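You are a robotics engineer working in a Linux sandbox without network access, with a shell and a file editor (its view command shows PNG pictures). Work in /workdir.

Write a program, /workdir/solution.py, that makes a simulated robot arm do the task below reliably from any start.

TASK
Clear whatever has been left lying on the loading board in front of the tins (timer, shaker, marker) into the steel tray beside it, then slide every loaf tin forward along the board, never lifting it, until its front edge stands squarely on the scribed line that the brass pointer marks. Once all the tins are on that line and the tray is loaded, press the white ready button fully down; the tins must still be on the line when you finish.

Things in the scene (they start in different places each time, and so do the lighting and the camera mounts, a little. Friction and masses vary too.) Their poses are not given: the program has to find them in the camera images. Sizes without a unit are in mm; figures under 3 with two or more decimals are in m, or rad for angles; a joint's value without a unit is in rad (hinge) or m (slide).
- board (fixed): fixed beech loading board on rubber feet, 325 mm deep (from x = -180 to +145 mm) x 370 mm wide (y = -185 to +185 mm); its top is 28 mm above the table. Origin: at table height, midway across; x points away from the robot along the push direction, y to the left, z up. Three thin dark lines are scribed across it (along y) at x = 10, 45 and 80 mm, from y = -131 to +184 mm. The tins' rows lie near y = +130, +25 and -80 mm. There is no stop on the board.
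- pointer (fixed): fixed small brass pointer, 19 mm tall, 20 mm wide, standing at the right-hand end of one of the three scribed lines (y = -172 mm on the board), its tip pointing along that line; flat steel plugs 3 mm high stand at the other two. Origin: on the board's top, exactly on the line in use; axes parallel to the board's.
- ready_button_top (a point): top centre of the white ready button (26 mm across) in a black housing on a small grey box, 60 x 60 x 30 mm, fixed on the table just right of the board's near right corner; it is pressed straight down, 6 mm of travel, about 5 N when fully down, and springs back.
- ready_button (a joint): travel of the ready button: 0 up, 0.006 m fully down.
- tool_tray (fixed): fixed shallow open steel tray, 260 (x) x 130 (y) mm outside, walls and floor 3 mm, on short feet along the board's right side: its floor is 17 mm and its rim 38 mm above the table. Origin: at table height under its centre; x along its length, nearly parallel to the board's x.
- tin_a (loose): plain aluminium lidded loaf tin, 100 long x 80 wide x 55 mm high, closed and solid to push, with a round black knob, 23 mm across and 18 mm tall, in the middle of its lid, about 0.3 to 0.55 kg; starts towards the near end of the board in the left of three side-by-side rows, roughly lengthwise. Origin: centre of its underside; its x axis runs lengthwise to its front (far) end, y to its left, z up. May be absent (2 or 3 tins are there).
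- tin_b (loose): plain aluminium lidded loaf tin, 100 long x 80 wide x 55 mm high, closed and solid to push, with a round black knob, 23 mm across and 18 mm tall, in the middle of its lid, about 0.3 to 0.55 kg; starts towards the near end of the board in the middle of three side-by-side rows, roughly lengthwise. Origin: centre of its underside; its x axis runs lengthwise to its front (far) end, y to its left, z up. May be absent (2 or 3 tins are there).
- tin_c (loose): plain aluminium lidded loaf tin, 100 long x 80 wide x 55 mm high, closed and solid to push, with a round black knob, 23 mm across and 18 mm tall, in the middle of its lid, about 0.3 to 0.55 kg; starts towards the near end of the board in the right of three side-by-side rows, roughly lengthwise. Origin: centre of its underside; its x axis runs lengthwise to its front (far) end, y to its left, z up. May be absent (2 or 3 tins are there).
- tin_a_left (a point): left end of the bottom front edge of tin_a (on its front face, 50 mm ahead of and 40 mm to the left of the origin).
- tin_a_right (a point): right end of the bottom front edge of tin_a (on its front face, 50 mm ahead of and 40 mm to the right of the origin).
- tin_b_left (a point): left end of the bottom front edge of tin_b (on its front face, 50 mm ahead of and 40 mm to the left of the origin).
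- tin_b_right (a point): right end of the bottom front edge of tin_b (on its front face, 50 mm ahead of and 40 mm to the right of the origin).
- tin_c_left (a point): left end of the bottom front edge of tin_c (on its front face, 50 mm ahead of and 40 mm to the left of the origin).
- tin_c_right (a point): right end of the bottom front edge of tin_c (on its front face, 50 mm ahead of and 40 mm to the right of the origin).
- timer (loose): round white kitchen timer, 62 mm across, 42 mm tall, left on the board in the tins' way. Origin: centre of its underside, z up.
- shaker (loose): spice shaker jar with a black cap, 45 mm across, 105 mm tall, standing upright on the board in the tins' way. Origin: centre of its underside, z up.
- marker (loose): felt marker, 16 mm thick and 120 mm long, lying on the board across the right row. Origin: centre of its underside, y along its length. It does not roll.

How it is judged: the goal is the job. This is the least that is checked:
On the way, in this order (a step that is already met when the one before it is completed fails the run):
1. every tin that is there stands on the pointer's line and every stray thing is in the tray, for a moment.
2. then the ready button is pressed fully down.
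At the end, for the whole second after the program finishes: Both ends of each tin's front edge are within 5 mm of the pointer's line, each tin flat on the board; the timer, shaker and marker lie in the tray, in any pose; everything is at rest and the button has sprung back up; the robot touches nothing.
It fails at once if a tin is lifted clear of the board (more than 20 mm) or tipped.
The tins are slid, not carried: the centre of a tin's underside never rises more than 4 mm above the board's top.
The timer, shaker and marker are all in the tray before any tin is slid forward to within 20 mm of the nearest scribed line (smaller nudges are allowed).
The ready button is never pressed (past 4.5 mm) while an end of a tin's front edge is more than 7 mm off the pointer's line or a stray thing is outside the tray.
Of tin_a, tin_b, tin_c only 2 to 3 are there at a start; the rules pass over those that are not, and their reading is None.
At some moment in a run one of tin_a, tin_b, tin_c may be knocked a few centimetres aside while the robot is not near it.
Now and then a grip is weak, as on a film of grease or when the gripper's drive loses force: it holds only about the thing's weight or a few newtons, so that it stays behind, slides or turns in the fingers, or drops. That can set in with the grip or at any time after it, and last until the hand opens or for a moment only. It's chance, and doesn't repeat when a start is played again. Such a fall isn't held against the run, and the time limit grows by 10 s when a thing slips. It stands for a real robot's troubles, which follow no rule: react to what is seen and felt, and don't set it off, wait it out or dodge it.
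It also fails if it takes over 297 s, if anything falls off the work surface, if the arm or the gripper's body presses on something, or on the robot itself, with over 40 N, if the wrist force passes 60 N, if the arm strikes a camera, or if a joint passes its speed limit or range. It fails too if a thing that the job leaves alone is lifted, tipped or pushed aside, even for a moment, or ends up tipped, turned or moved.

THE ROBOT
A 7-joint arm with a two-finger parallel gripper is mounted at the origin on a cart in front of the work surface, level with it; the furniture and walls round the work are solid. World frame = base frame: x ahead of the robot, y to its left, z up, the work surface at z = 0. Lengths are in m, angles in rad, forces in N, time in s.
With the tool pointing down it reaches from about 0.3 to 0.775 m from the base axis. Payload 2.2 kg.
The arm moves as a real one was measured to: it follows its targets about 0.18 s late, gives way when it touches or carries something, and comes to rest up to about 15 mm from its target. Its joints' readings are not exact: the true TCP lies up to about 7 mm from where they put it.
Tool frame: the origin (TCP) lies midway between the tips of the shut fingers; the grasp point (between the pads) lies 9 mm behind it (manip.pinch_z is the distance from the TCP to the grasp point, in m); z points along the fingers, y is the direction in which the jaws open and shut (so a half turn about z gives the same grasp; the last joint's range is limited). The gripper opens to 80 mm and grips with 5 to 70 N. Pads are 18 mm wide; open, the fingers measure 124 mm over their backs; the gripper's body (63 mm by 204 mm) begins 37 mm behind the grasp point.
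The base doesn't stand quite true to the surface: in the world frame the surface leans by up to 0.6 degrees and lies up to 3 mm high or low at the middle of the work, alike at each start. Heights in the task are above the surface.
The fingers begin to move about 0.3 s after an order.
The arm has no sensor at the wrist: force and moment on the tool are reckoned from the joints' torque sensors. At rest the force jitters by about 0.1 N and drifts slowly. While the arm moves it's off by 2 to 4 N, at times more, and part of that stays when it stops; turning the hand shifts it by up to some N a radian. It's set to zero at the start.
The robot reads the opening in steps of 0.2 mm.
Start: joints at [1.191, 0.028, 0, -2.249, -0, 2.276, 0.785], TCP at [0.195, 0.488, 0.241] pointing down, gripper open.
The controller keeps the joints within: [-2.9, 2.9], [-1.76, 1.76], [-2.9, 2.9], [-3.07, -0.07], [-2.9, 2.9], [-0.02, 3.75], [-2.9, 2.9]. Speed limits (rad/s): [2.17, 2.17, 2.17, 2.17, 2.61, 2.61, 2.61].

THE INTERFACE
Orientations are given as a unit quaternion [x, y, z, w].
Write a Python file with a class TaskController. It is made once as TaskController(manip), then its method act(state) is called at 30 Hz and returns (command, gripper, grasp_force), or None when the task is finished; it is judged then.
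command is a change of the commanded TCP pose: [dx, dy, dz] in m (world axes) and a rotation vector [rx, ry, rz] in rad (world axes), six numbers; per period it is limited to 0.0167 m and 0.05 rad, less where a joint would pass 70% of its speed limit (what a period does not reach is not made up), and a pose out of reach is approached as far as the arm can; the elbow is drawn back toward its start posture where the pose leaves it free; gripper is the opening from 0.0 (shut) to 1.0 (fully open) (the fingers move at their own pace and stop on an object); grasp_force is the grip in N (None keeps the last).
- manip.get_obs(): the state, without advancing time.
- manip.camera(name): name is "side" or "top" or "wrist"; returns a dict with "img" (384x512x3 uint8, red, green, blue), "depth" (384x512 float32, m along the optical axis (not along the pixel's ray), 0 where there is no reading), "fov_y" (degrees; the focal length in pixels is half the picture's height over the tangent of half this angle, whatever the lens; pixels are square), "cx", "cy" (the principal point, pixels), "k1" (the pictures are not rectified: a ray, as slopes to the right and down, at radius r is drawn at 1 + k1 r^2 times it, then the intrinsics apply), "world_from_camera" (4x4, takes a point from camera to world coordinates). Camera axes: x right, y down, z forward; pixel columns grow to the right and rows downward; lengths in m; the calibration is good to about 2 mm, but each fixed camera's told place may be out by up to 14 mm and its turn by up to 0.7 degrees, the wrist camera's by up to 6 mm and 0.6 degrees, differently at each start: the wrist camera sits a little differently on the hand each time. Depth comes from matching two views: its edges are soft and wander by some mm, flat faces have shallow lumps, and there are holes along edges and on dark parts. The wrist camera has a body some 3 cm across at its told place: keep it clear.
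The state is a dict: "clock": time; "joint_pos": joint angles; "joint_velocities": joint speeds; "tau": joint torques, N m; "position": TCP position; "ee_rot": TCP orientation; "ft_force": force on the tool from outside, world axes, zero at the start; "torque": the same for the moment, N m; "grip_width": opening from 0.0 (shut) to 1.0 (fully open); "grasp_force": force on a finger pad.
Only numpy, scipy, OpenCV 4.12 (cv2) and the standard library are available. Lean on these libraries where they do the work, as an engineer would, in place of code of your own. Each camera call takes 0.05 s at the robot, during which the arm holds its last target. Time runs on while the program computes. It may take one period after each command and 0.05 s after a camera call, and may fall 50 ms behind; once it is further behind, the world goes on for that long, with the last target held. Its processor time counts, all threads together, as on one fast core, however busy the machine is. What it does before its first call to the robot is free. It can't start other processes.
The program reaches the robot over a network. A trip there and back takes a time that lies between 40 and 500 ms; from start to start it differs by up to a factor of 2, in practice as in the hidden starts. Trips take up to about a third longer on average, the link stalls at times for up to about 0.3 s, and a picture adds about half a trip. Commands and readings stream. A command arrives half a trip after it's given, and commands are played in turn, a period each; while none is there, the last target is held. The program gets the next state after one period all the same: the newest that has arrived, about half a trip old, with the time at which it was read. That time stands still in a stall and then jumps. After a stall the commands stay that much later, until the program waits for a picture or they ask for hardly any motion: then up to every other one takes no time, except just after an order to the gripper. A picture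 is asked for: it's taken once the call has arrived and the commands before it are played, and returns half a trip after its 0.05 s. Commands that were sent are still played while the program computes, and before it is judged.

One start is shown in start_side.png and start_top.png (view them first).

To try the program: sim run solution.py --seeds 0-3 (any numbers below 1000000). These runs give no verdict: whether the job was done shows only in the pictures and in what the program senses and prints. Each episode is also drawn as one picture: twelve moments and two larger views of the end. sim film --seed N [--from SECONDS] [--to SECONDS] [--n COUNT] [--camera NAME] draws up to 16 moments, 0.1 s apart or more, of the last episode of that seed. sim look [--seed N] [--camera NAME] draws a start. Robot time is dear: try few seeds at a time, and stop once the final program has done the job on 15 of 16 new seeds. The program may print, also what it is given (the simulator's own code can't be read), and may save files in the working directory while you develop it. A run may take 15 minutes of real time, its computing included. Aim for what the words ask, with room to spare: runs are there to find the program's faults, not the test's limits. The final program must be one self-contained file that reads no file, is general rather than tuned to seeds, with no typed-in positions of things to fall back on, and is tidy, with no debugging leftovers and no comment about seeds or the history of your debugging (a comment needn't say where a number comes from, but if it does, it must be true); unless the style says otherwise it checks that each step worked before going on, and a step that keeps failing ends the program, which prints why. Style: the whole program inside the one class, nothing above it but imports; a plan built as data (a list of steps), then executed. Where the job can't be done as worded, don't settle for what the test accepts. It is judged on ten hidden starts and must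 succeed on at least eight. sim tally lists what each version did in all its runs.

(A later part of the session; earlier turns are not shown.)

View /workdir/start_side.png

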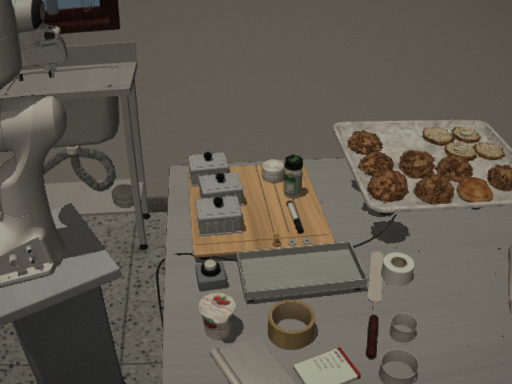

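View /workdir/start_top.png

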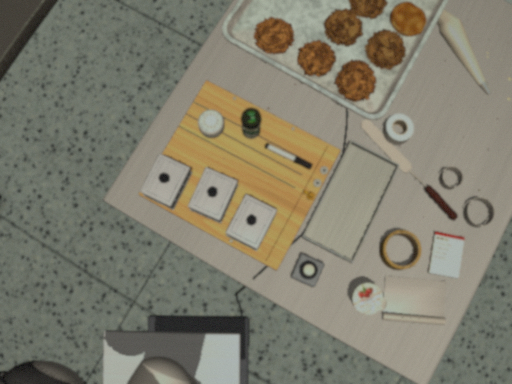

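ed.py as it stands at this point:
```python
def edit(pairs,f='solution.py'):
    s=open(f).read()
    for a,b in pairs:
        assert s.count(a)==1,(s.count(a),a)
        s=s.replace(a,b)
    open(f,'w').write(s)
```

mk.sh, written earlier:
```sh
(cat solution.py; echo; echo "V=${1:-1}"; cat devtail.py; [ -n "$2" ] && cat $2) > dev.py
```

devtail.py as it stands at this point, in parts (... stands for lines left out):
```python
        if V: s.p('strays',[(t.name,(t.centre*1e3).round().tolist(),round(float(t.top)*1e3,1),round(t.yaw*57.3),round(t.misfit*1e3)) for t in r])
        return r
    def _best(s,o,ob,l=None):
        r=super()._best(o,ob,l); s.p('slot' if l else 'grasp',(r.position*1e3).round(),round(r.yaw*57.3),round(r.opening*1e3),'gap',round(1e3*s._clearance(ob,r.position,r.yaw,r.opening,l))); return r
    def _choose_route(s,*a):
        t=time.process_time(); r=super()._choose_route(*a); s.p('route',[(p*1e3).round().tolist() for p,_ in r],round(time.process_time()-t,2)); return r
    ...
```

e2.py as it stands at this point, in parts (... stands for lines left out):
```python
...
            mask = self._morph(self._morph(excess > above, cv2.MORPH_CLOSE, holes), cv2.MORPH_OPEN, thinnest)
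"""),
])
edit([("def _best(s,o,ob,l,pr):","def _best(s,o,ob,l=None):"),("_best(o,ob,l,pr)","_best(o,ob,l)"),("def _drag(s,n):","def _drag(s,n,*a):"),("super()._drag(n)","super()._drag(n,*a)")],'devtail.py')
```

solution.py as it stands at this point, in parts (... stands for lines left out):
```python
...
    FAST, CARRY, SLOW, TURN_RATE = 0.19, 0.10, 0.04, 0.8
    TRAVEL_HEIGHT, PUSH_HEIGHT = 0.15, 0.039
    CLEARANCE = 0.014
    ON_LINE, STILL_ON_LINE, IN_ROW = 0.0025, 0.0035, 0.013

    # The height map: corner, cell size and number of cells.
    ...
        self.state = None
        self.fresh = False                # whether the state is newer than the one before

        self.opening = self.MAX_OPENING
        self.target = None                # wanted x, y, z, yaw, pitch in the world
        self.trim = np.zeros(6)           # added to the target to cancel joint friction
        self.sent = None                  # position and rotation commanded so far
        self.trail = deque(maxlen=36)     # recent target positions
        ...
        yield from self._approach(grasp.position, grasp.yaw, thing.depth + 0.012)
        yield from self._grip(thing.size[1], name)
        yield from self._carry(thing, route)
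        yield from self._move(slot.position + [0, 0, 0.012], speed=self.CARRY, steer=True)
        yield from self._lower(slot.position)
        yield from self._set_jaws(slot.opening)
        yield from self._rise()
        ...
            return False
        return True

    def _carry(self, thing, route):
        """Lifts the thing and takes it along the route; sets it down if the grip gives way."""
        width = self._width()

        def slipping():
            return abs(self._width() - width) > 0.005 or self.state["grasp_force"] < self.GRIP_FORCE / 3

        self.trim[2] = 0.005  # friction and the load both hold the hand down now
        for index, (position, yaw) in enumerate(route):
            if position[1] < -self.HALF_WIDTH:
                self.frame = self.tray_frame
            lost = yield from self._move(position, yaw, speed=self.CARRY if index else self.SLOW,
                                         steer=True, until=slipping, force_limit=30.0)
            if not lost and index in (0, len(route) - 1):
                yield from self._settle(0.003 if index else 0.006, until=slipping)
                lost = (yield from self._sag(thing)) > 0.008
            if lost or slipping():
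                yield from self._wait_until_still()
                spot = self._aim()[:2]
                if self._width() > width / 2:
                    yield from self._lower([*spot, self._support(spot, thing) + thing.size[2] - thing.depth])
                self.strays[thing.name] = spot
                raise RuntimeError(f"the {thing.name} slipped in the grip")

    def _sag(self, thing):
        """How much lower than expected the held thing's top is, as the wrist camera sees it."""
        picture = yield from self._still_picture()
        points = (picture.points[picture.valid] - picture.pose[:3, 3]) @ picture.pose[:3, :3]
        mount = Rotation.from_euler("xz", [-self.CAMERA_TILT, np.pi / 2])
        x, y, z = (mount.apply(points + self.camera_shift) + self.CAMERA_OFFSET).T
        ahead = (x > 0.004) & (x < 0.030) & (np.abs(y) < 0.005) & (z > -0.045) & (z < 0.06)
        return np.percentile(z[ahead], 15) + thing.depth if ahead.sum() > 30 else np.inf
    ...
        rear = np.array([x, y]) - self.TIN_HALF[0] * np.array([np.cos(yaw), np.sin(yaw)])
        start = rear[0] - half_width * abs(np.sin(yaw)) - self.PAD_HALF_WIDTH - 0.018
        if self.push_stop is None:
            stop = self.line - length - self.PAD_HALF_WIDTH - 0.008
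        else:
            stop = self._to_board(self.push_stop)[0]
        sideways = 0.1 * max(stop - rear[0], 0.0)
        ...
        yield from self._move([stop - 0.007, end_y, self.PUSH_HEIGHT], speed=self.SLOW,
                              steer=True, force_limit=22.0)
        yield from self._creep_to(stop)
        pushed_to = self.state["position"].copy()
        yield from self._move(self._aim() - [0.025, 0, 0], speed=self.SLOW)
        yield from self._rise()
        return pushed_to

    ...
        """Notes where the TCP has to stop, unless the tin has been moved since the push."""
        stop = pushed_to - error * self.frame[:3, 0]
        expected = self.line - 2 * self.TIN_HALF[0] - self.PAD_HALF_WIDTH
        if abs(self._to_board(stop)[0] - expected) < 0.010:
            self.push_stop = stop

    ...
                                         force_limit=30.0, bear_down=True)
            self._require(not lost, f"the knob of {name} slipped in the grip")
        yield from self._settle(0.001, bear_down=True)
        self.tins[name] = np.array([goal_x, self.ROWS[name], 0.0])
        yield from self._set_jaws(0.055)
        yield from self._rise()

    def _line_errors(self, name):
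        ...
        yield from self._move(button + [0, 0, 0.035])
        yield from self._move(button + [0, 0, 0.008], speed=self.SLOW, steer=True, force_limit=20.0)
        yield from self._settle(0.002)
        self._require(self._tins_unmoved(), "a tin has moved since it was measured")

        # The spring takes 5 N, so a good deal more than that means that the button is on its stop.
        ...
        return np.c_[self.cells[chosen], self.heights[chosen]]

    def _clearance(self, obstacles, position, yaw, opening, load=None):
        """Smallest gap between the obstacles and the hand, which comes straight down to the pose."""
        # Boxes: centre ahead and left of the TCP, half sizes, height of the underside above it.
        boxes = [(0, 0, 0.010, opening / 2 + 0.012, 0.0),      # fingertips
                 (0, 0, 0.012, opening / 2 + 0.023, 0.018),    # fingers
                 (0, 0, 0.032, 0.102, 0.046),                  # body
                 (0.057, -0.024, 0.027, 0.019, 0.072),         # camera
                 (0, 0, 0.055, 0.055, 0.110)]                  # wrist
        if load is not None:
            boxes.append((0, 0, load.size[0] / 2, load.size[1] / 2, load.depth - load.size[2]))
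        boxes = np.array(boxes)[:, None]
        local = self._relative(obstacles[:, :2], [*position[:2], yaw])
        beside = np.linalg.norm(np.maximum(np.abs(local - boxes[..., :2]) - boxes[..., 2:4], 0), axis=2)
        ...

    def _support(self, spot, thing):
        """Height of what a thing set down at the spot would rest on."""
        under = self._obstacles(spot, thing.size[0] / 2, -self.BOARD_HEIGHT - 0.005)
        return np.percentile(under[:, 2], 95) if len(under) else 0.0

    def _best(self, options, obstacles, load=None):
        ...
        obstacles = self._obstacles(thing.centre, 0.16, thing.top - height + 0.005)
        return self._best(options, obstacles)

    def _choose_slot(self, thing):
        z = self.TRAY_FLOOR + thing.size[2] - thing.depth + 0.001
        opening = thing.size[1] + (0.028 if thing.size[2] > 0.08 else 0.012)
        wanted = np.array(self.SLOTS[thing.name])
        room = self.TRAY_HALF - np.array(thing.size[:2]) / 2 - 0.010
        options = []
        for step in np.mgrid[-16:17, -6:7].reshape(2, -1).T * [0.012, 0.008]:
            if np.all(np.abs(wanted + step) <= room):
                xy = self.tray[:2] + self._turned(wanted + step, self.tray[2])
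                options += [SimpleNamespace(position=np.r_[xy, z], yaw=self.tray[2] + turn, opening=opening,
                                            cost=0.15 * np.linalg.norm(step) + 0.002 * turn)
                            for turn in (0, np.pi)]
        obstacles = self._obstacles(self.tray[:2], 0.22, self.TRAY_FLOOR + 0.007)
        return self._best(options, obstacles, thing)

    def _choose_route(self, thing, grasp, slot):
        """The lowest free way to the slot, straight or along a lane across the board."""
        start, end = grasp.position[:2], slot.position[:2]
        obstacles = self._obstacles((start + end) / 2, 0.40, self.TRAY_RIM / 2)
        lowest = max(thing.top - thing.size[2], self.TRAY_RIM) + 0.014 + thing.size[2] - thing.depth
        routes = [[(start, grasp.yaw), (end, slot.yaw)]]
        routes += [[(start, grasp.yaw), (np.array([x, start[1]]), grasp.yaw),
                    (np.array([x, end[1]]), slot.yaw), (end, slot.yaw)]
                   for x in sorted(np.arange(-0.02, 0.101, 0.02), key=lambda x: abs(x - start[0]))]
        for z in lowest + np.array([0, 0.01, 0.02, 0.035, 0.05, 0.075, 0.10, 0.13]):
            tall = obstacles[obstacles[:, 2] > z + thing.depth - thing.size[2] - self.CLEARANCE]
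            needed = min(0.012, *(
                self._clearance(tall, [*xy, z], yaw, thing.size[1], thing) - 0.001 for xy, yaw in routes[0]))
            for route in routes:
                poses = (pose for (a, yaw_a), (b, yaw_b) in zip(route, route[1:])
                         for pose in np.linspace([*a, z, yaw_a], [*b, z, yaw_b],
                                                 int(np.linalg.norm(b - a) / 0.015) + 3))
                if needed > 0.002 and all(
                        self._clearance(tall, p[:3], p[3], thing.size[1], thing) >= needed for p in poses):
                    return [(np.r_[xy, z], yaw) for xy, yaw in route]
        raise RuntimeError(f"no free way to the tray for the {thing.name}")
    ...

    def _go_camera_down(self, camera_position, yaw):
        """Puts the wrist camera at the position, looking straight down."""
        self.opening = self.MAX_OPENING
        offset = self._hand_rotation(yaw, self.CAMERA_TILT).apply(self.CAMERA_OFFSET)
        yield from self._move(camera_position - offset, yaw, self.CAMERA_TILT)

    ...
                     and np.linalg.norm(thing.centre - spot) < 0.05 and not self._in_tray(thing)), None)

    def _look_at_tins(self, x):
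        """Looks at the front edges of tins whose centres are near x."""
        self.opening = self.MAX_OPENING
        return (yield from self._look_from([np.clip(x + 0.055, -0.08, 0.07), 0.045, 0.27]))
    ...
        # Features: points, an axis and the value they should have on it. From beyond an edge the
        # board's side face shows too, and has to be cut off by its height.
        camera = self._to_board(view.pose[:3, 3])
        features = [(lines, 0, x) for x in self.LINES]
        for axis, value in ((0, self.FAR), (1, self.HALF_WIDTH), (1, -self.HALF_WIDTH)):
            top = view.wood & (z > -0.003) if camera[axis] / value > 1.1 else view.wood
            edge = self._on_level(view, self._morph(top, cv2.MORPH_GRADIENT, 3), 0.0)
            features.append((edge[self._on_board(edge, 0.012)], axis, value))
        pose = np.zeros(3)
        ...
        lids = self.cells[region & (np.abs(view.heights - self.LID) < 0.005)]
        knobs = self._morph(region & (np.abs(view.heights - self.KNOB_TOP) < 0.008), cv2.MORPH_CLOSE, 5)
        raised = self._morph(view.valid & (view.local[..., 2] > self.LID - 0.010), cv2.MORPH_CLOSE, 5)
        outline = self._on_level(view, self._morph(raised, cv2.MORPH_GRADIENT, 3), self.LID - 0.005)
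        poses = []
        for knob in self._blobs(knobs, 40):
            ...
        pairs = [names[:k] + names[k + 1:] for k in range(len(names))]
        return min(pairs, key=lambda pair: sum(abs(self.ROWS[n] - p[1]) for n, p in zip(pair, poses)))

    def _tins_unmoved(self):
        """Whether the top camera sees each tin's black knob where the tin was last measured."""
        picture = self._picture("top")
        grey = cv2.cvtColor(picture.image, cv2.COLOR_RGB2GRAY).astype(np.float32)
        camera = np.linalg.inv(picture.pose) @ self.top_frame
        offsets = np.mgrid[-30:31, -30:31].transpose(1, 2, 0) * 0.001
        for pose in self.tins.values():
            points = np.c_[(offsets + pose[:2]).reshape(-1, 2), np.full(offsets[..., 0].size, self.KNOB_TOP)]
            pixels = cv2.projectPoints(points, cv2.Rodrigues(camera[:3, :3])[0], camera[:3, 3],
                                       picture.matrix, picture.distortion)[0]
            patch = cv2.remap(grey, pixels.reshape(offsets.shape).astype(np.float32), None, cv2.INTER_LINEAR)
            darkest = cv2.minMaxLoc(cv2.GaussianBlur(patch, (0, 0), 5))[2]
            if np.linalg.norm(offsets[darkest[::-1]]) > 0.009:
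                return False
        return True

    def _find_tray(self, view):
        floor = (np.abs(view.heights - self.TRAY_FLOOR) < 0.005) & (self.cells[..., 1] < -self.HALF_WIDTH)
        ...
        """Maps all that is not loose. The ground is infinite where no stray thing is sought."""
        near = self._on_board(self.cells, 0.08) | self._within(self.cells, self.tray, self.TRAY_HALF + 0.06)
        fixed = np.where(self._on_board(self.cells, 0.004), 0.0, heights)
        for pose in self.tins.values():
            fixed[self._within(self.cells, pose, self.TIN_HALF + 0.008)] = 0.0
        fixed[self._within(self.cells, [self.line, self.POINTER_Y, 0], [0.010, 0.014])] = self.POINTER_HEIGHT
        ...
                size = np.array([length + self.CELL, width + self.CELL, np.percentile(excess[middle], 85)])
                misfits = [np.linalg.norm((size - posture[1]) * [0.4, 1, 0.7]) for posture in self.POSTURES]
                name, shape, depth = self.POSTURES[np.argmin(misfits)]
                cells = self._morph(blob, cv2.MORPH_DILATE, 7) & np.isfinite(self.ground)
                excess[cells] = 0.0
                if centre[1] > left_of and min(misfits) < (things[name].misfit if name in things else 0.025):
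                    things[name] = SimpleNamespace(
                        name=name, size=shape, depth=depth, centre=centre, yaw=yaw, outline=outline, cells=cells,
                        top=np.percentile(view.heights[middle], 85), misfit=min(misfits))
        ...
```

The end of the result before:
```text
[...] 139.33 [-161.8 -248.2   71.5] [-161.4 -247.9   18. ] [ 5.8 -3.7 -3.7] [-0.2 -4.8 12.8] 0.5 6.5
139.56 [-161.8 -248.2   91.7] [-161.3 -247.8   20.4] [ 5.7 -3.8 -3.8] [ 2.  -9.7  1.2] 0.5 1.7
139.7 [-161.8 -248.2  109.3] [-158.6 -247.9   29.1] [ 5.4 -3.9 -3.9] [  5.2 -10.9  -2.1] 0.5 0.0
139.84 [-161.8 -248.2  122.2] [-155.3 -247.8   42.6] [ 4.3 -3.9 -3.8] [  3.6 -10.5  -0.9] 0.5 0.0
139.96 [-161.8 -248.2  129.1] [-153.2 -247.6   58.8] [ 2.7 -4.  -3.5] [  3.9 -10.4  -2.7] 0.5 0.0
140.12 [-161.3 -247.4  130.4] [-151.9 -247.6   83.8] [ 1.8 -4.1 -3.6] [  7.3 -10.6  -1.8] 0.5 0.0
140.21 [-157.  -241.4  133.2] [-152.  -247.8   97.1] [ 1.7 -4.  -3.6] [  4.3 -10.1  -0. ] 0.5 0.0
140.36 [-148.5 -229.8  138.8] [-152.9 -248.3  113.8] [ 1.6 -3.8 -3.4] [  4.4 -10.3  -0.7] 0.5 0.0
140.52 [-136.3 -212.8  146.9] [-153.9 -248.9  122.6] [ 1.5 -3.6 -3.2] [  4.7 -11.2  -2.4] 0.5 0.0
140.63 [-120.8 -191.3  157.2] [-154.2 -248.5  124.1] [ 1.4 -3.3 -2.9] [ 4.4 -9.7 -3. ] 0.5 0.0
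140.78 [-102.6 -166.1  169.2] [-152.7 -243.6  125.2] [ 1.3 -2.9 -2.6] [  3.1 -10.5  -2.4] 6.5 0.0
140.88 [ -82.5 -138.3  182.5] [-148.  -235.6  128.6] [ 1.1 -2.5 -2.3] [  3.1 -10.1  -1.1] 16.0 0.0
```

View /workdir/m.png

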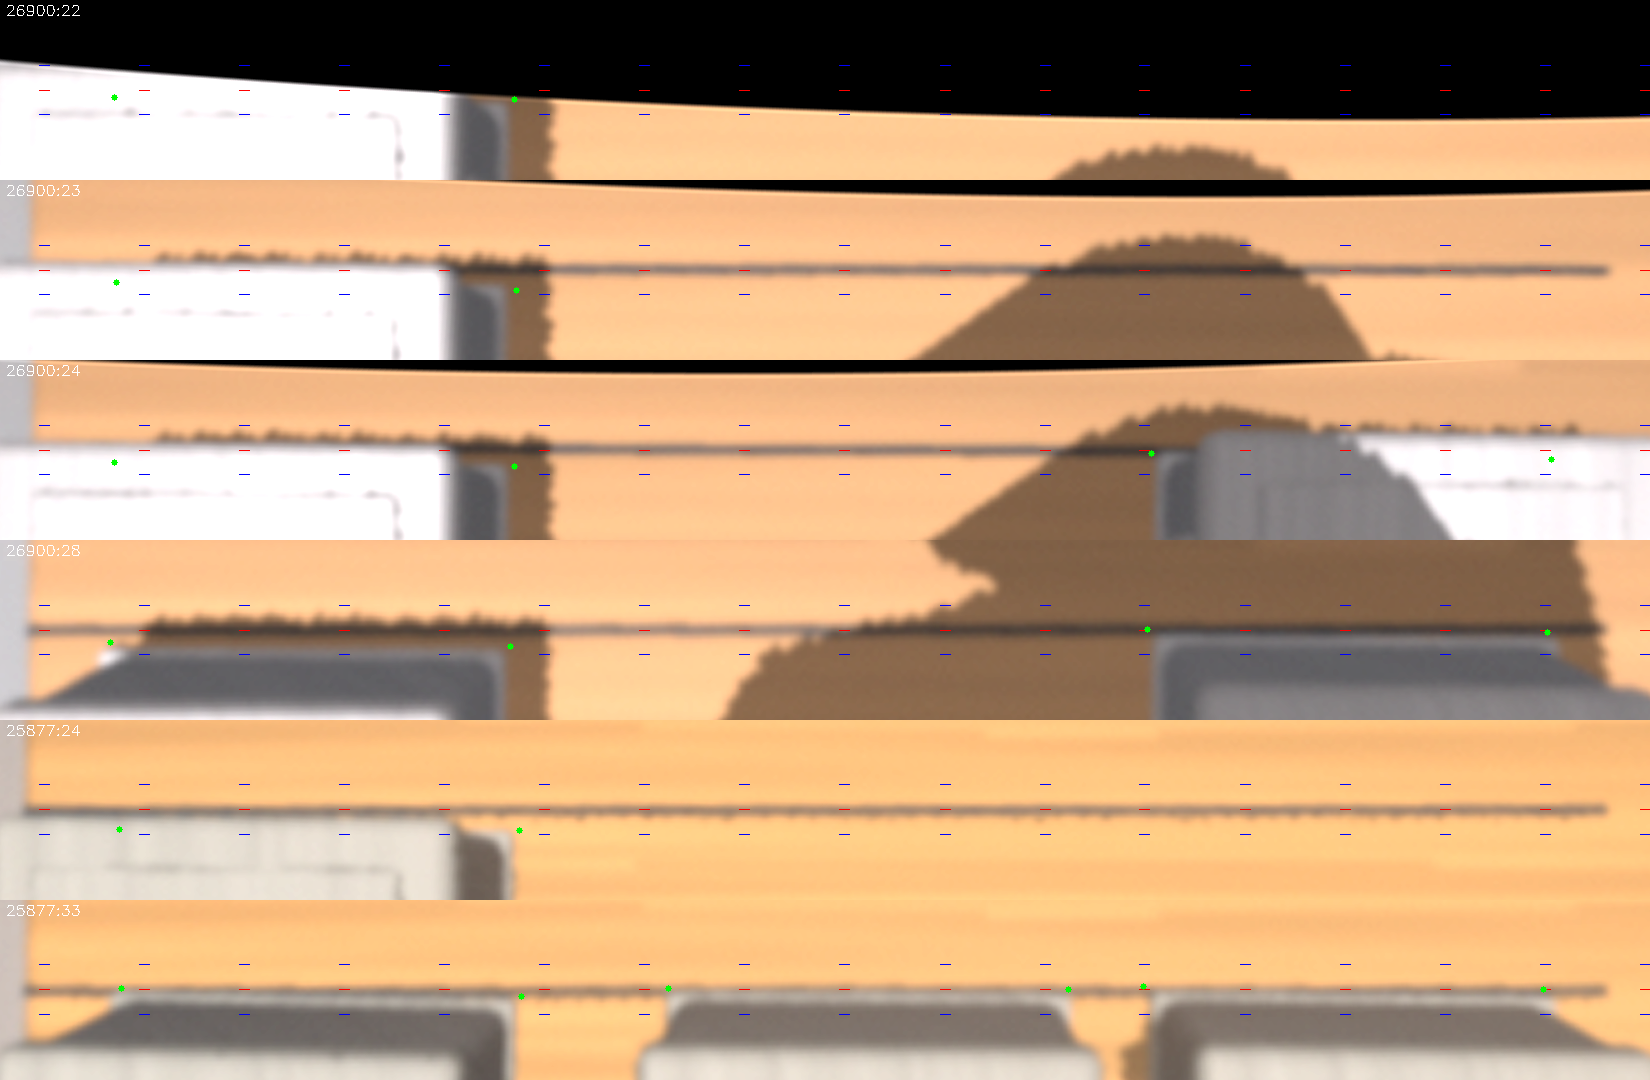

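```bash
cd /workdir; cat > e3.py <<'E'
from ed import edit
s=open('solution.py').read()
a=s.index("    def _carry(self, thing, route):"); b=s.index("    def _sag(self, thing):")
s=s[:a]+'''    def _carry(self, thing, route):
        """Lifts the thing and takes it along the route; sets it down if the grip gives way."""
        width = self._width()

        def failing():
            # A weakened grip that still holds is given up only above bare board.
            spot = self._aim()[:2]
            return abs(self._width() - width) > 0.005 or (
                self.state["grasp_force"] < self.GRIP_FORCE / 2
                and self._on_board(spot, -thing.size[0] / 2) and self._support(spot, thing) < 0.004)

        self.trim[2] = 0.005  # friction and the load both hold the hand down now
        for index, (position, yaw) in enumerate(route):
            if position[1] < -self.HALF_WIDTH:
                self.frame = self.tray_frame
            lost = yield from self._move(position, yaw, speed=self.CARRY if index else self.SLOW,
                                         steer=True, until=failing, force_limit=30.0)
            if not lost and index == len(route) - 1:
                yield from self._settle(0.003, until=failing)
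            elif not lost:
                lost = (yield from self._sag(thing)) > 0.008
            if lost or failing():
                yield from self._wait_until_still()
                spot = self._aim()[:2]
                if self._width() > width / 2:
                    yield from self._lower([*spot, self._support(spot, thing) + thing.size[2] - thing.depth])
                self.strays[thing.name] = spot
                raise RuntimeError(f"the {thing.name} slipped in the grip")

'''+s[b:]
a=s.index("    def _choose_slot(self, thing):"); b=s.index("    def _choose_route(")
s=s[:a]+'''    def _choose_slot(self, thing):
        """A free place in the tray. Where the fingers have no room, a low thing is let go above it."""
        upright = thing.size[2] > 0.08
        z = self.TRAY_FLOOR + thing.size[2] - thing.depth + 0.001
        opening = thing.size[1] + (0.028 if upright else 0.012)
        wanted = np.array(self.SLOTS[thing.name])
        spots = wanted + np.mgrid[-20:21, -10:11].reshape(2, -1).T * [0.010, 0.007]
        options = []
        for turn in np.radians([0, 90, 180]):
            room = self.TRAY_HALF - np.abs(self._turned(np.array(thing.size[:2]), turn)) / 2 - 0.007
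            for spot in spots[np.all(np.abs(spots) <= room, axis=1)]:
                xy = self.tray[:2] + self._turned(spot, self.tray[2])
                cost = 0.12 * np.linalg.norm(spot - wanted) + 0.002 * turn
                options += [SimpleNamespace(position=np.r_[xy, z + drop], yaw=self.tray[2] + turn,
                                            opening=opening, cost=cost + 0.3 * drop)
                            for drop in ([0.0] if upright else [0.0, 0.012, 0.024])]
        obstacles = self._obstacles(self.tray[:2], 0.22, self.TRAY_FLOOR + 0.007)
        return self._best(options, obstacles, (thing, self.TRAY_FLOOR))

'''+s[b:]
open('solution.py','w').write(s)
edit([
('''        """Smallest gap between the obstacles and the hand, which comes straight down to the pose."""''',
'''        """Smallest gap between the obstacles and the hand, which comes straight down to the pose.
        The load is a held thing and the height that its underside reaches."""'''),
("""                 (0, 0, 0.012, opening / 2 + 0.023, 0.018),    # fingers
""","""                 (0, 0, 0.011, opening / 2 + 0.017, 0.020),    # fingers
                 (0, 0, 0.012, opening / 2 + 0.023, 0.028),
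"""),
("""            boxes.append((0, 0, load.size[0] / 2, load.size[1] / 2, load.depth - load.size[2]))
""","""            thing, underside = load
            boxes.append((0, 0, thing.size[0] / 2, thing.size[1] / 2, underside - position[2]))
"""),
("""            tall = obstacles[obstacles[:, 2] > z + thing.depth - thing.size[2] - self.CLEARANCE]
""","""            load = (thing, z + thing.depth - thing.size[2])
            tall = obstacles[obstacles[:, 2] > load[1] - self.CLEARANCE]
"""),
("thing.size[1], thing) - 0.001","thing.size[1], load) - 0.001"),
("thing.size[1], thing) >= needed","thing.size[1], load) >= needed"),
("""        yield from self._move(slot.position + [0, 0, 0.012], speed=self.CARRY, steer=True)
""","""        if self._aim()[2] > slot.position[2] + 0.015:
            yield from self._move(slot.position + [0, 0, 0.012], speed=0.07, steer=True)
"""),
("""        return np.percentile(under[:, 2], 95) if len(under) else 0.0""","""        return np.percentile(under[:, 2], 99) if len(under) else 0.0"""),
("""        under = self._obstacles(spot, thing.size[0] / 2, -self.BOARD_HEIGHT - 0.005)""","""        under = self._obstacles(spot, thing.size[0] / 2 + 0.006, -self.BOARD_HEIGHT - 0.005)"""),
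("""                cells = self._morph(blob, cv2.MORPH_DILATE, 7) & np.isfinite(self.ground)
                excess[cells] = 0.0
""","""                cells = self._morph(blob, cv2.MORPH_DILATE, 7)
                excess[cells] = 0.0
                cells |= self._morph(blob, cv2.MORPH_DILATE, 17) & ~np.isfinite(view.heights)
"""),
("""        self.opening = self.MAX_OPENING
        return (yield from self._look_from([np.clip(x + 0.055, -0.08, 0.07), 0.045, 0.27]))
""","""        yield from self._go_camera_down(np.array([np.clip(x, -0.13, 0.06), 0.02, 0.38]), 0.0)
        return (yield from self._look())
"""),
('''"""Looks at the front edges of tins whose centres are near x."""''','''"""Looks straight down on tins whose centres are near x, so that both ends show alike."""'''),
("""            stop = self.line - length - self.PAD_HALF_WIDTH - 0.008
""","""            stop = self.line - length - self.PAD_HALF_WIDTH - 0.013  # short, until the reach is known
"""),
("""        pushed_to = self.state["position"].copy()
""","""        pushed_to = self.state["position"].copy()
        self.tins[name] = np.array([self.line - self.TIN_HALF[0], end_y, 0.0])
"""),
("expected) < 0.010","expected) < 0.014"),
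("""        self.tins[name] = np.array([goal_x, self.ROWS[name], 0.0])
""","""        self.tins[name] = np.array([goal_x, self.ROWS[name], 0.0])
        self.trim[2] += 0.004
"""),
("0.0025, 0.0035, 0.013","0.0025, 0.003, 0.013"),
("""        features = [(lines, 0, x) for x in self.LINES]
""","""        unhidden = ~self._morph((z > 0.006) & (z < camera[2] - 0.01), cv2.MORPH_DILATE, 11)
        features = [(lines, 0, x) for x in self.LINES]
"""),
("self._morph(top, cv2.MORPH_GRADIENT, 3), 0.0)","self._morph(top, cv2.MORPH_GRADIENT, 3) & unhidden, 0.0)"),
("self._morph(raised, cv2.MORPH_GRADIENT, 3), self.LID - 0.005)","self._morph(raised, cv2.MORPH_GRADIENT, 3), self.LID - 0.003)"),
('''    def _tins_unmoved(self):
        """Whether the top camera sees each tin's black knob where the tin was last measured."""''','''    def _largest_tin_shift(self):
        """How far the top camera sees a tin's black knob from where the tin was last measured."""'''),
("""        for pose in self.tins.values():
            points = np.c_[(offsets""","""        shifts = []
        for pose in self.tins.values():
            points = np.c_[(offsets"""),
("""            if np.linalg.norm(offsets[darkest[::-1]]) > 0.009:
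                return False
        return True
""","""            shifts.append(np.linalg.norm(offsets[darkest[::-1]]))
        return max(shifts)
"""),
("self._require(self._tins_unmoved(), ","self._require(self._largest_tin_shift() < 0.010, "),
])
edit([("s._clearance(ob,r.position,r.yaw,r.opening,l)","r.gap")],'devtail.py')
open('devtail.py','a').write('''    def _largest_tin_shift(s):
        r=super()._largest_tin_shift(); s.p('top shift',round(r*1e3,1)); return r
''')
E
python3 e3.py; sh mk.sh; sim run dev.py --seeds 2-4 | grep -v settle
```

```text
seed 2: ran (159.67 s, 0.77 s of it while the program computed)
  peaks (forces smoothed over 0.04 s; joint_speed as a share of its limit): {'wrist_N': 18.76, 'joint_speed': 0.6}
  printed:
      1.4 shift(tool) [ 5.2 -0.2 -1.4]
      7.2 look 4 dF [-1.2 -0.1  0.1] [ 0.01 -0.01 -0.14] tins [[-95.9, 128.7, -4.9], [-122.3, 20.7, 3.2], [-97.6, -77.2, 1.4]]
      9.8 look 5 dF [-3.5  3.3 -3.8] [-0.28  0.36  0.65] tins []
      9.8 strays [('shaker', [76.0, 28.0], 105.2, 32, 9), ('timer', [77.0, 123.0], 42.6, 45, 6), ('marker', [66.0, -77.0], 13.6, 78, 4)]
    Line at 45 mm; tin_a, tin_b, tin_c, shaker, timer, marker found.
      12.1 look 6 dF [1.2 1.6 4.3] [ 0.14 -0.44  0.19] tins []
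      12.1 strays [('shaker', [79.0, 26.0], 105.4, -9, 2), ('timer', [78.0, 123.0], 42.8, -45, 5), ('marker', [64.0, -76.0], 14.7, 79, 4)]
      12.1 grasp [79. 26. 75.] 0 77 gap 32
      12.1 slot [ 150. -243.   65.] 0 73 gap 14
      12.1 route [[79.0, 26.0, 99.0], [0.0, 26.0, 99.0], [0.0, -243.0, 99.0], [150.0, -243.0, 99.0]] 0.33
      19.6 sag -0.8 w 43.9 gf 30.0
      21.0 sag -0.9 w 43.9 gf 30.0
      24.3 sag -0.9 w 43.9 gf 30.0
      31.8 look 10 dF [-0.1  0.3 -0.1] [ 0.02 -0.    0.1 ] tins []
      31.8 strays [('shaker', [146.0, -246.0], 94.3, 0, 5), ('marker', [64.0, -82.0], 15.0, 77, 5)]
      34.7 look 11 dF [0.9 3.  5.4] [ 0.3  -0.56  0.21] tins []
      34.7 strays [('timer', [80.0, 124.0], 42.7, -45, 5)]
      34.7 grasp [ 80. 124.  17.] 0 80 gap 29
      34.7 slot [ -18. -263.    6.] 0 74 gap 11
      34.7 route [[80.0, 124.0, 50.0], [-18.0, -263.0, 50.0]] 0.48
      42.6 sag -0.4 w 58.9 gf 30.0
      53.5 look 13 dF [0.1 0.  0.2] [ 0.   -0.02 -0.01] tins []
      53.5 strays [('shaker', [147.0, -246.0], 94.3, 45, 4), ('timer', [-19.0, -270.0], 31.6, 0, 6), ('marker', [62.0, -83.0], 14.6, 79, 5)]
      55.3 look 14 dF [-0.2  4.1  2.2] [ 0.08 -0.31  0.3 ] tins []
      55.3 strays [('marker', [65.0, -80.0], 15.0, 79, 2), ('timer', [-21.0, -250.0], 31.5, 9, 22)]
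      55.3 grasp [ 65. -80.   2.] 79 48 gap 34
      55.3 slot [  82. -285.   -7.] 0 28 gap 8
      55.3 route [[65.0, -80.0, 46.0], [20.0, -80.0, 46.0], [20.0, -285.0, 46.0], [82.0, -285.0, 46.0]] 0.59
      64.8 sag 0.2 w 14.3 gf 15.9
      65.9 sag 0.1 w 14.3 gf 15.9
      68.7 sag 0.1 w 14.3 gf 15.9
      75.5 look 18 dF [ 0.2 -0.   0. ] [ 0.01  0.01 -0.06] tins []
      75.5 strays [('shaker', [148.0, -246.0], 94.5, 0, 5), ('timer', [-18.0, -271.0], 31.7, -90, 6), ('marker', [90.0, -292.0], 3.6, 0, 4)]
      78.2 look 19 dF [ 3.  -4.   3.7] [ 0.14 -0.32 -0.53] tins [[-96.8, 128.6, -5.7], [-122.3, 21.2, 3.2], [-139.8, -64.6, 1.4]]
      78.2 strays []
      80.9 look 20 dF [-2.2  9.6  4.3] [ 0.5  -0.03  0.77] tins [[-97.5, 127.3, -5.2], [-124.3, 20.6, 2.1], [-140.8, -64.4, -0.7]]
      93.3 look 21 dF [ 0.1  0.3 -1.3] [ 0.01 -0.05  0.03] tins [[-13.5, 129.6, -0.4], [-121.9, 20.8, 3.2]]
      93.3 after push err -8.5 contact offset 113.4
      103.8 look 22 dF [-0.1 -0.1 -0. ] [0.   0.   0.06] tins [[-5.3, 130.2, -1.6], [-121.2, 21.1, 3.0]]
      103.8 after push err -0.4 contact offset 113.1
      105.2 look 23 dF [0.1 1.7 1.6] [0.16 0.02 0.27] tins [[-5.7, 129.5, -1.6], [-123.8, 20.9, 1.8], [-142.1, -64.2, -0.4]]
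      105.2 DRAG tin_c [-142.1  -64.2   -0.4]
      106.7 look 24 dF [ 0.  -2.1 -2.5] [-0.42  0.04 -0.24] tins [[-124.9, 18.3, 2.1], [-142.1, -66.0, 0.4]]
      117.7 look 25 dF [-0.1  1.7  2.7] [ 0.36 -0.03  0.21] tins [[-6.1, 129.6, -1.0], [-124.0, 20.7, 1.8], [-129.3, -80.4, -0.1]]
      130.7 look 26 dF [-0.2 -1.2 -1.9] [-0.11 -0.02 -0.24] tins [[-5.8, 130.4, -1.7], [-4.6, 24.5, -0.5]]
      130.7 after push err 0.4 contact offset 113.0
      132.0 look 27 dF [-0.1  2.   1.9] [ 0.16 -0.02  0.37] tins [[-5.8, 129.1, -1.0], [-6.5, 23.7, -0.9], [-129.2, -81.1, -0.5]]
      145.8 look 28 dF [-0.2 -1.8 -1.7] [-0.17  0.01 -0.39] tins [[-5.3, 130.0, -1.9], [-4.9, 24.1, -0.6], [-4.7, -77.3, -0.7]]
      145.8 after push err 0.3 contact offset 112.5
      146.8 look 29 dF [-0. -0.  0.] [-0.    0.   -0.01] tins [[-5.4, 130.3, -2.4], [-4.7, 24.3, -0.6], [-4.5, -77.2, -0.5]]
    Front edges from the line, mm: {'tin_a': [1.2, -2.1], 'tin_b': [0.7, -0.1], 'tin_c': [0.9, 0.2]}
      149.1 look 30 dF [ 0.  -2.8 -5.1] [-0.56  0.37  0.52] tins []
      152.5 top shift 2.2
    Button pressed 7.0 mm down with 15 N.
      157.8 look 32 dF [-0.1  2.7  5.1] [ 0.56 -0.36 -0.48] tins [[-5.5, 129.9, -2.2], [-4.7, 24.3, 0.1], [-4.5, -77.1, -0.2]]
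    Front edges from the line, mm: {'tin_a': [1.0, -2.1], 'tin_b': [0.2, 0.4], 'tin_c': [0.6, 0.3]}
    Finished after 158 s.
    dump 25244
seed 3: ran (150.78 s, 0.61 s of it while the program computed)
  peaks (forces smoothed over 0.04 s; joint_speed as a share of its limit): {'wrist_N': 15.44, 'joint_speed': 0.58}
  printed:
      1.4 shift(tool) [ 0.1 -0.2  2.2]
      6.9 look 4 dF [-1.3  0.5  0. ] [-0.02  0.03 -0.13] tins [[-107.4, 127.0, -4.1], [-103.3, 22.8, 1.7]]
      9.6 look 5 dF [-2.4  6.4 -1.6] [0.42 0.06 0.69] tins []
      9.6 strays [('shaker', [84.0, 119.0], 105.1, 63, 5), ('timer', [80.0, 23.0], 42.5, 0, 8), ('marker', [87.0, -71.0], 14.3, -79, 4)]
    Line at 80 mm; tin_a, tin_b, shaker, timer, marker found.
      12.2 look 6 dF [4.7 2.  2.9] [ 0.35 -0.63  0.08] tins []
      12.2 strays [('shaker', [86.0, 122.0], 105.0, -90, 1), ('timer', [83.0, 27.0], 42.6, 0, 4), ('marker', [84.0, -49.0], 14.6, -82, 20)]
      12.2 grasp [ 86. 122.  75.] 0 77 gap 32
      12.2 slot [ 149. -243.   65.] -1 73 gap 13
      12.2 route [[86.0, 122.0, 99.0], [20.0, 122.0, 99.0], [20.0, -243.0, 99.0], [149.0, -243.0, 99.0]] 0.26
      18.9 sag 1.5 w 43.9 gf 30.0
      20.1 sag 1.5 w 43.9 gf 30.0
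      24.4 sag 1.5 w 43.9 gf 30.0
      31.2 look 10 dF [0.2 0.2 0.1] [ 0.01 -0.06  0.08] tins []
      31.2 strays [('shaker', [143.0, -241.0], 94.2, -7, 1), ('marker', [89.0, -83.0], 14.8, -79, 9)]
      33.4 look 11 dF [3.2 0.9 1.8] [ 0.27 -0.46  0.09] tins []
      33.4 strays [('timer', [84.0, 25.0], 42.6, 45, 5), ('marker', [87.0, -70.0], 15.1, -81, 3)]
      33.4 grasp [84. 25. 17.] 45 80 gap 16
      33.4 slot [ -19. -260.    6.] -1 74 gap 11
      33.4 route [[84.0, 25.0, 40.0], [20.0, 25.0, 40.0], [20.0, -260.0, 40.0], [-19.0, -260.0, 40.0]] 0.25
      42.7 sag 1.2 w 59.2 gf 29.7
      44.0 sag 1.1 w 59.2 gf 29.7
      47.4 sag 1.1 w 59.2 gf 29.7
      55.1 look 15 dF [0.2 0.2 0. ] [ 0.01  0.   -0.12] tins []
      55.1 strays [('shaker', [143.0, -241.0], 94.2, 14, 4), ('timer', [-18.0, -265.0], 31.7, 45, 5), ('marker', [90.0, -83.0], 14.6, -80, 8)]
      56.9 look 16 dF [2.1 3.9 0.8] [ 0.11 -0.35  0.24] tins []
      56.9 strays [('marker', [87.0, -72.0], 14.7, -80, 2)]
      56.9 grasp [ 83. -73.   1.] -80 56 gap 16
      56.9 slot [  80. -284.   -7.] -1 28 gap 8
      56.9 route [[83.0, -73.0, 46.0], [40.0, -73.0, 46.0], [40.0, -284.0, 46.0], [80.0, -284.0, 46.0]] 0.67
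      66.8 sag -1.3 w 14.3 gf 30.0
      67.8 sag -1.3 w 14.3 gf 30.0
      70.5 sag -1.3 w 14.3 gf 30.0
      76.8 look 20 dF [ 0.1 -0.2 -0.1] [-0.04  0.   -0.03] tins []
      76.8 strays [('shaker', [144.0, -242.0], 94.0, 45, 3), ('timer', [-18.0, -265.0], 31.5, -45, 5), ('marker', [78.0, -287.0], 3.4, -3, 3)]
      79.5 look 21 dF [ 1.5 -6.9  1.9] [-0.45 -0.04 -0.6 ] tins [[-107.9, 134.0, -6.2], [-150.4, 59.8, -9.5]]
      79.5 strays []
      82.1 look 22 dF [ 1.1 14.8  3.9] [ 1.07 -0.35  0.92] tins [[-108.9, 133.2, -6.9], [-151.4, 57.6, -10.3]]
      82.1 DRAG tin_b [-151.4   57.6  -10.3]
      83.3 look 23 dF [ 0.  -4.1 -0.9] [ 0.01 -0.04  0.47] tins [[-107.9, 137.7, -8.0], [-151.0, 63.6, -11.3]]
      97.1 look 24 dF [0.3 4.9 1. ] [ 0.13  0.02 -0.45] tins [[-109.0, 133.5, -6.3], [-130.0, 15.5, 0.2]]
      111.1 look 25 dF [ 0.5 -2.4 -1.5] [-0.11 -0.06  0.03] tins [[19.2, 131.5, -1.0]]
      111.1 after push err -10.8 contact offset 111.7
      121.9 look 26 dF [-0.1  0.1 -0. ] [-0.01  0.    0.11] tins [[30.2, 132.1, -1.5]]
      121.9 after push err 0.1 contact offset 111.7
      123.5 look 27 dF [-0.4  2.2  1.8] [0.18 0.05 0.09] tins [[-130.1, 17.0, 0.3]]
      137.3 look 28 dF [-0.1 -2.5 -1.7] [-0.19 -0.03  0.1 ] tins [[30.7, 132.8, -1.8], [30.1, 27.4, -0.3]]
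      137.3 after push err 0.1 contact offset 111.2
      138.1 look 29 dF [ 0.  -0.1 -0. ] [ 0.    0.   -0.02] tins [[30.9, 133.0, -1.7], [30.6, 27.3, -0.4]]
    Front edges from the line, mm: {'tin_a': [2.0, -0.3], 'tin_b': [0.8, 0.3]}
      140.5 look 30 dF [ 0.  -2.5 -3.3] [-0.4   0.42  0.02] tins []
      143.6 top shift 4.5
    Button pressed 7.1 mm down with 16 N.
      148.8 look 32 dF [-0.3  2.6  3.3] [ 0.39 -0.41  0.02] tins [[30.4, 133.2, -1.6], [30.2, 27.4, -0.1]]
    Front edges from the line, mm: {'tin_a': [1.5, -0.8], 'tin_b': [0.3, 0.1]}
    Finished after 149 s.
    dump 26669
seed 4: ran (146.15 s, 1.23 s of it while the program computed)
  peaks (forces smoothed over 0.04 s; joint_speed as a share of its limit): {'wrist_N': 16.17, 'joint_speed': 0.63}
  printed:
      1.5 shift(tool) [ 0.   0.5 -5.4]
      7.0 look 4 dF [-1.1 -0.   0. ] [-0.   -0.01 -0.39] tins [[-110.1, 128.2, -1.4], [-105.7, -82.7, 0.3]]
      9.5 look 5 dF [-5.1  4.2 -2.2] [0.2 0.3 0.7] tins []
      9.5 strays [('shaker', [82.0, 118.0], 105.5, 63, 5), ('timer', [87.0, 16.0], 43.0, -45, 7), ('marker', [52.0, -65.0], 14.2, -79, 12)]
    Line at 10 mm; tin_a, tin_c, shaker, timer, marker found.
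      12.2 look 6 dF [5.5 1.3 3.8] [ 0.35 -0.57  0.05] tins []
      12.2 strays [('shaker', [83.0, 119.0], 105.5, 0, 3), ('timer', [90.0, 17.0], 42.9, 63, 4), ('marker', [51.0, -59.0], 14.6, -79, 17)]
      12.2 grasp [ 83. 119.  76.] 0 77 gap 28
      12.2 slot [ 136. -243.   65.] 1 73 gap 18
      12.2 route [[83.0, 119.0, 109.0], [20.0, 119.0, 109.0], [20.0, -243.0, 109.0], [136.0, -243.0, 109.0]] 0.53
      19.0 sag 0.9 w 43.9 gf 30.0
      20.2 sag 0.9 w 43.9 gf 30.0
      24.4 sag 0.9 w 43.9 gf 30.0
      31.4 look 10 dF [-0.2  0.5  0.1] [-0.02 -0.03  0.23] tins []
      31.4 strays [('shaker', [133.0, -247.0], 94.4, -37, 3), ('marker', [53.0, -74.0], 14.5, -77, 12)]
      33.6 look 11 dF [4.1 2.8 2.6] [ 0.31 -0.43 -0.07] tins []
      33.6 strays [('timer', [89.0, 14.0], 42.7, 0, 6), ('marker', [55.0, -83.0], 14.9, -79, 3)]
      33.6 grasp [89. 14. 17.] -15 80 gap 13
      33.6 slot [ -11. -266.    6.] 1 74 gap 12
      33.6 route [[89.0, 14.0, 50.0], [-11.0, -266.0, 50.0]] 0.13
      41.1 sag -0.3 w 60.1 gf 30.0
      51.3 look 13 dF [-0.  -0.5 -0.1] [-0.03 -0.03 -0.04] tins []
      51.3 strays [('shaker', [133.0, -245.0], 94.4, 63, 2), ('timer', [-12.0, -271.0], 31.7, -45, 4), ('marker', [55.0, -80.0], 14.6, -79, 9)]
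      53.1 look 14 dF [2.9 4.3 2.2] [ 0.31 -0.3   0.07] tins []
      53.1 strays [('marker', [55.0, -84.0], 14.7, -79, 2)]
      53.1 grasp [ 63. -82.   1.] -79 64 gap 13
      53.1 slot [  69. -307.   16.] 1 28 gap 7
      53.1 route [[63.0, -82.0, 46.0], [40.0, -82.0, 46.0], [40.0, -307.0, 46.0], [69.0, -307.0, 46.0]] 0.52
      67.3 sag -1.3 w 14.3 gf 30.0
      68.2 sag -1.3 w 14.3 gf 30.0
      71.0 sag -1.4 w 14.3 gf 30.0
      77.7 look 18 dF [ 0.  -0.1 -0.1] [-0.02  0.03  0.03] tins []
      77.7 strays [('shaker', [134.0, -245.0], 94.4, 0, 3), ('timer', [-12.0, -271.0], 31.7, -45, 5), ('marker', [67.0, -298.0], 3.6, 6, 3)]
      80.3 look 19 dF [ 5.3 -5.4  2.4] [-0.2  -0.26 -1.04] tins [[-111.0, 128.9, -1.6], [-106.3, -82.9, 0.9]]
      80.3 strays []
      82.9 look 20 dF [-0.8 13.8  4.3] [ 0.95 -0.11  1.11] tins [[-111.6, 127.1, -2.0], [-108.5, -82.8, -1.3]]
      94.8 look 21 dF [ 0.4 -1.3 -0.8] [ 0.03 -0.03 -0.05] tins [[-50.5, 130.8, 0.0], [-108.4, -82.2, -0.6]]
      94.8 after push err -10.5 contact offset 111.8
      105.1 look 22 dF [0.  0.3 0. ] [-0.01  0.    0.03] tins [[-40.4, 131.7, -1.1], [-108.6, -82.2, -0.2]]
      105.1 after push err -0.4 contact offset 111.7
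      106.3 look 23 dF [-0.1  2.1  0.7] [0.11 0.02 0.11] tins [[-40.9, 131.2, -1.1], [-108.8, -82.9, -0.6]]
      118.7 look 24 dF [-0.1 -2.1 -0.7] [-0.12 -0.   -0.11] tins [[-40.3, 131.7, -1.2], [-38.2, -77.8, -1.0]]
      118.7 after push err 1.8 contact offset 113.1
      118.7 DRAG tin_c [-38.2 -77.8  -1. ]
      120.1 look 25 dF [-2.1 -2.3 -2.4] [-0.34  0.1   0.07] tins [[-37.5, -79.9, 0.1]]
      133.1 look 26 dF [2.2 2.1 2.4] [ 0.33 -0.1  -0.05] tins [[-40.5, 131.8, -0.8], [-39.8, -81.8, -0.4]]
      133.9 look 27 dF [-0. -0. -0.] [-0.   -0.   -0.02] tins [[-40.5, 131.8, -0.9], [-39.9, -81.9, -0.9]]
    Front edges from the line, mm: {'tin_a': [0.2, -1.2], 'tin_c': [0.7, -0.5]}
      136.3 look 28 dF [ 0.  -2.8 -3.8] [-0.49  0.33  0.09] tins []
      139.3 top shift 2.0
    Button pressed 6.6 mm down with 15 N.
      144.4 look 30 dF [-0.3  3.   3.8] [ 0.49 -0.31 -0.07] tins [[-40.2, 131.7, -0.5], [-40.2, -81.8, -0.7]]
    Front edges from the line, mm: {'tin_a': [0.2, -0.6], 'tin_c': [0.3, -0.7]}
    Finished after 144 s.
    dump 26253
seed 2 drawn, picture: /workdir/pics/film_14_2.png
seed 3 drawn, picture: /workdir/pics/film_14_3.png
seed 4 drawn, picture: /workdir/pics/film_14_4.png
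3 run
```

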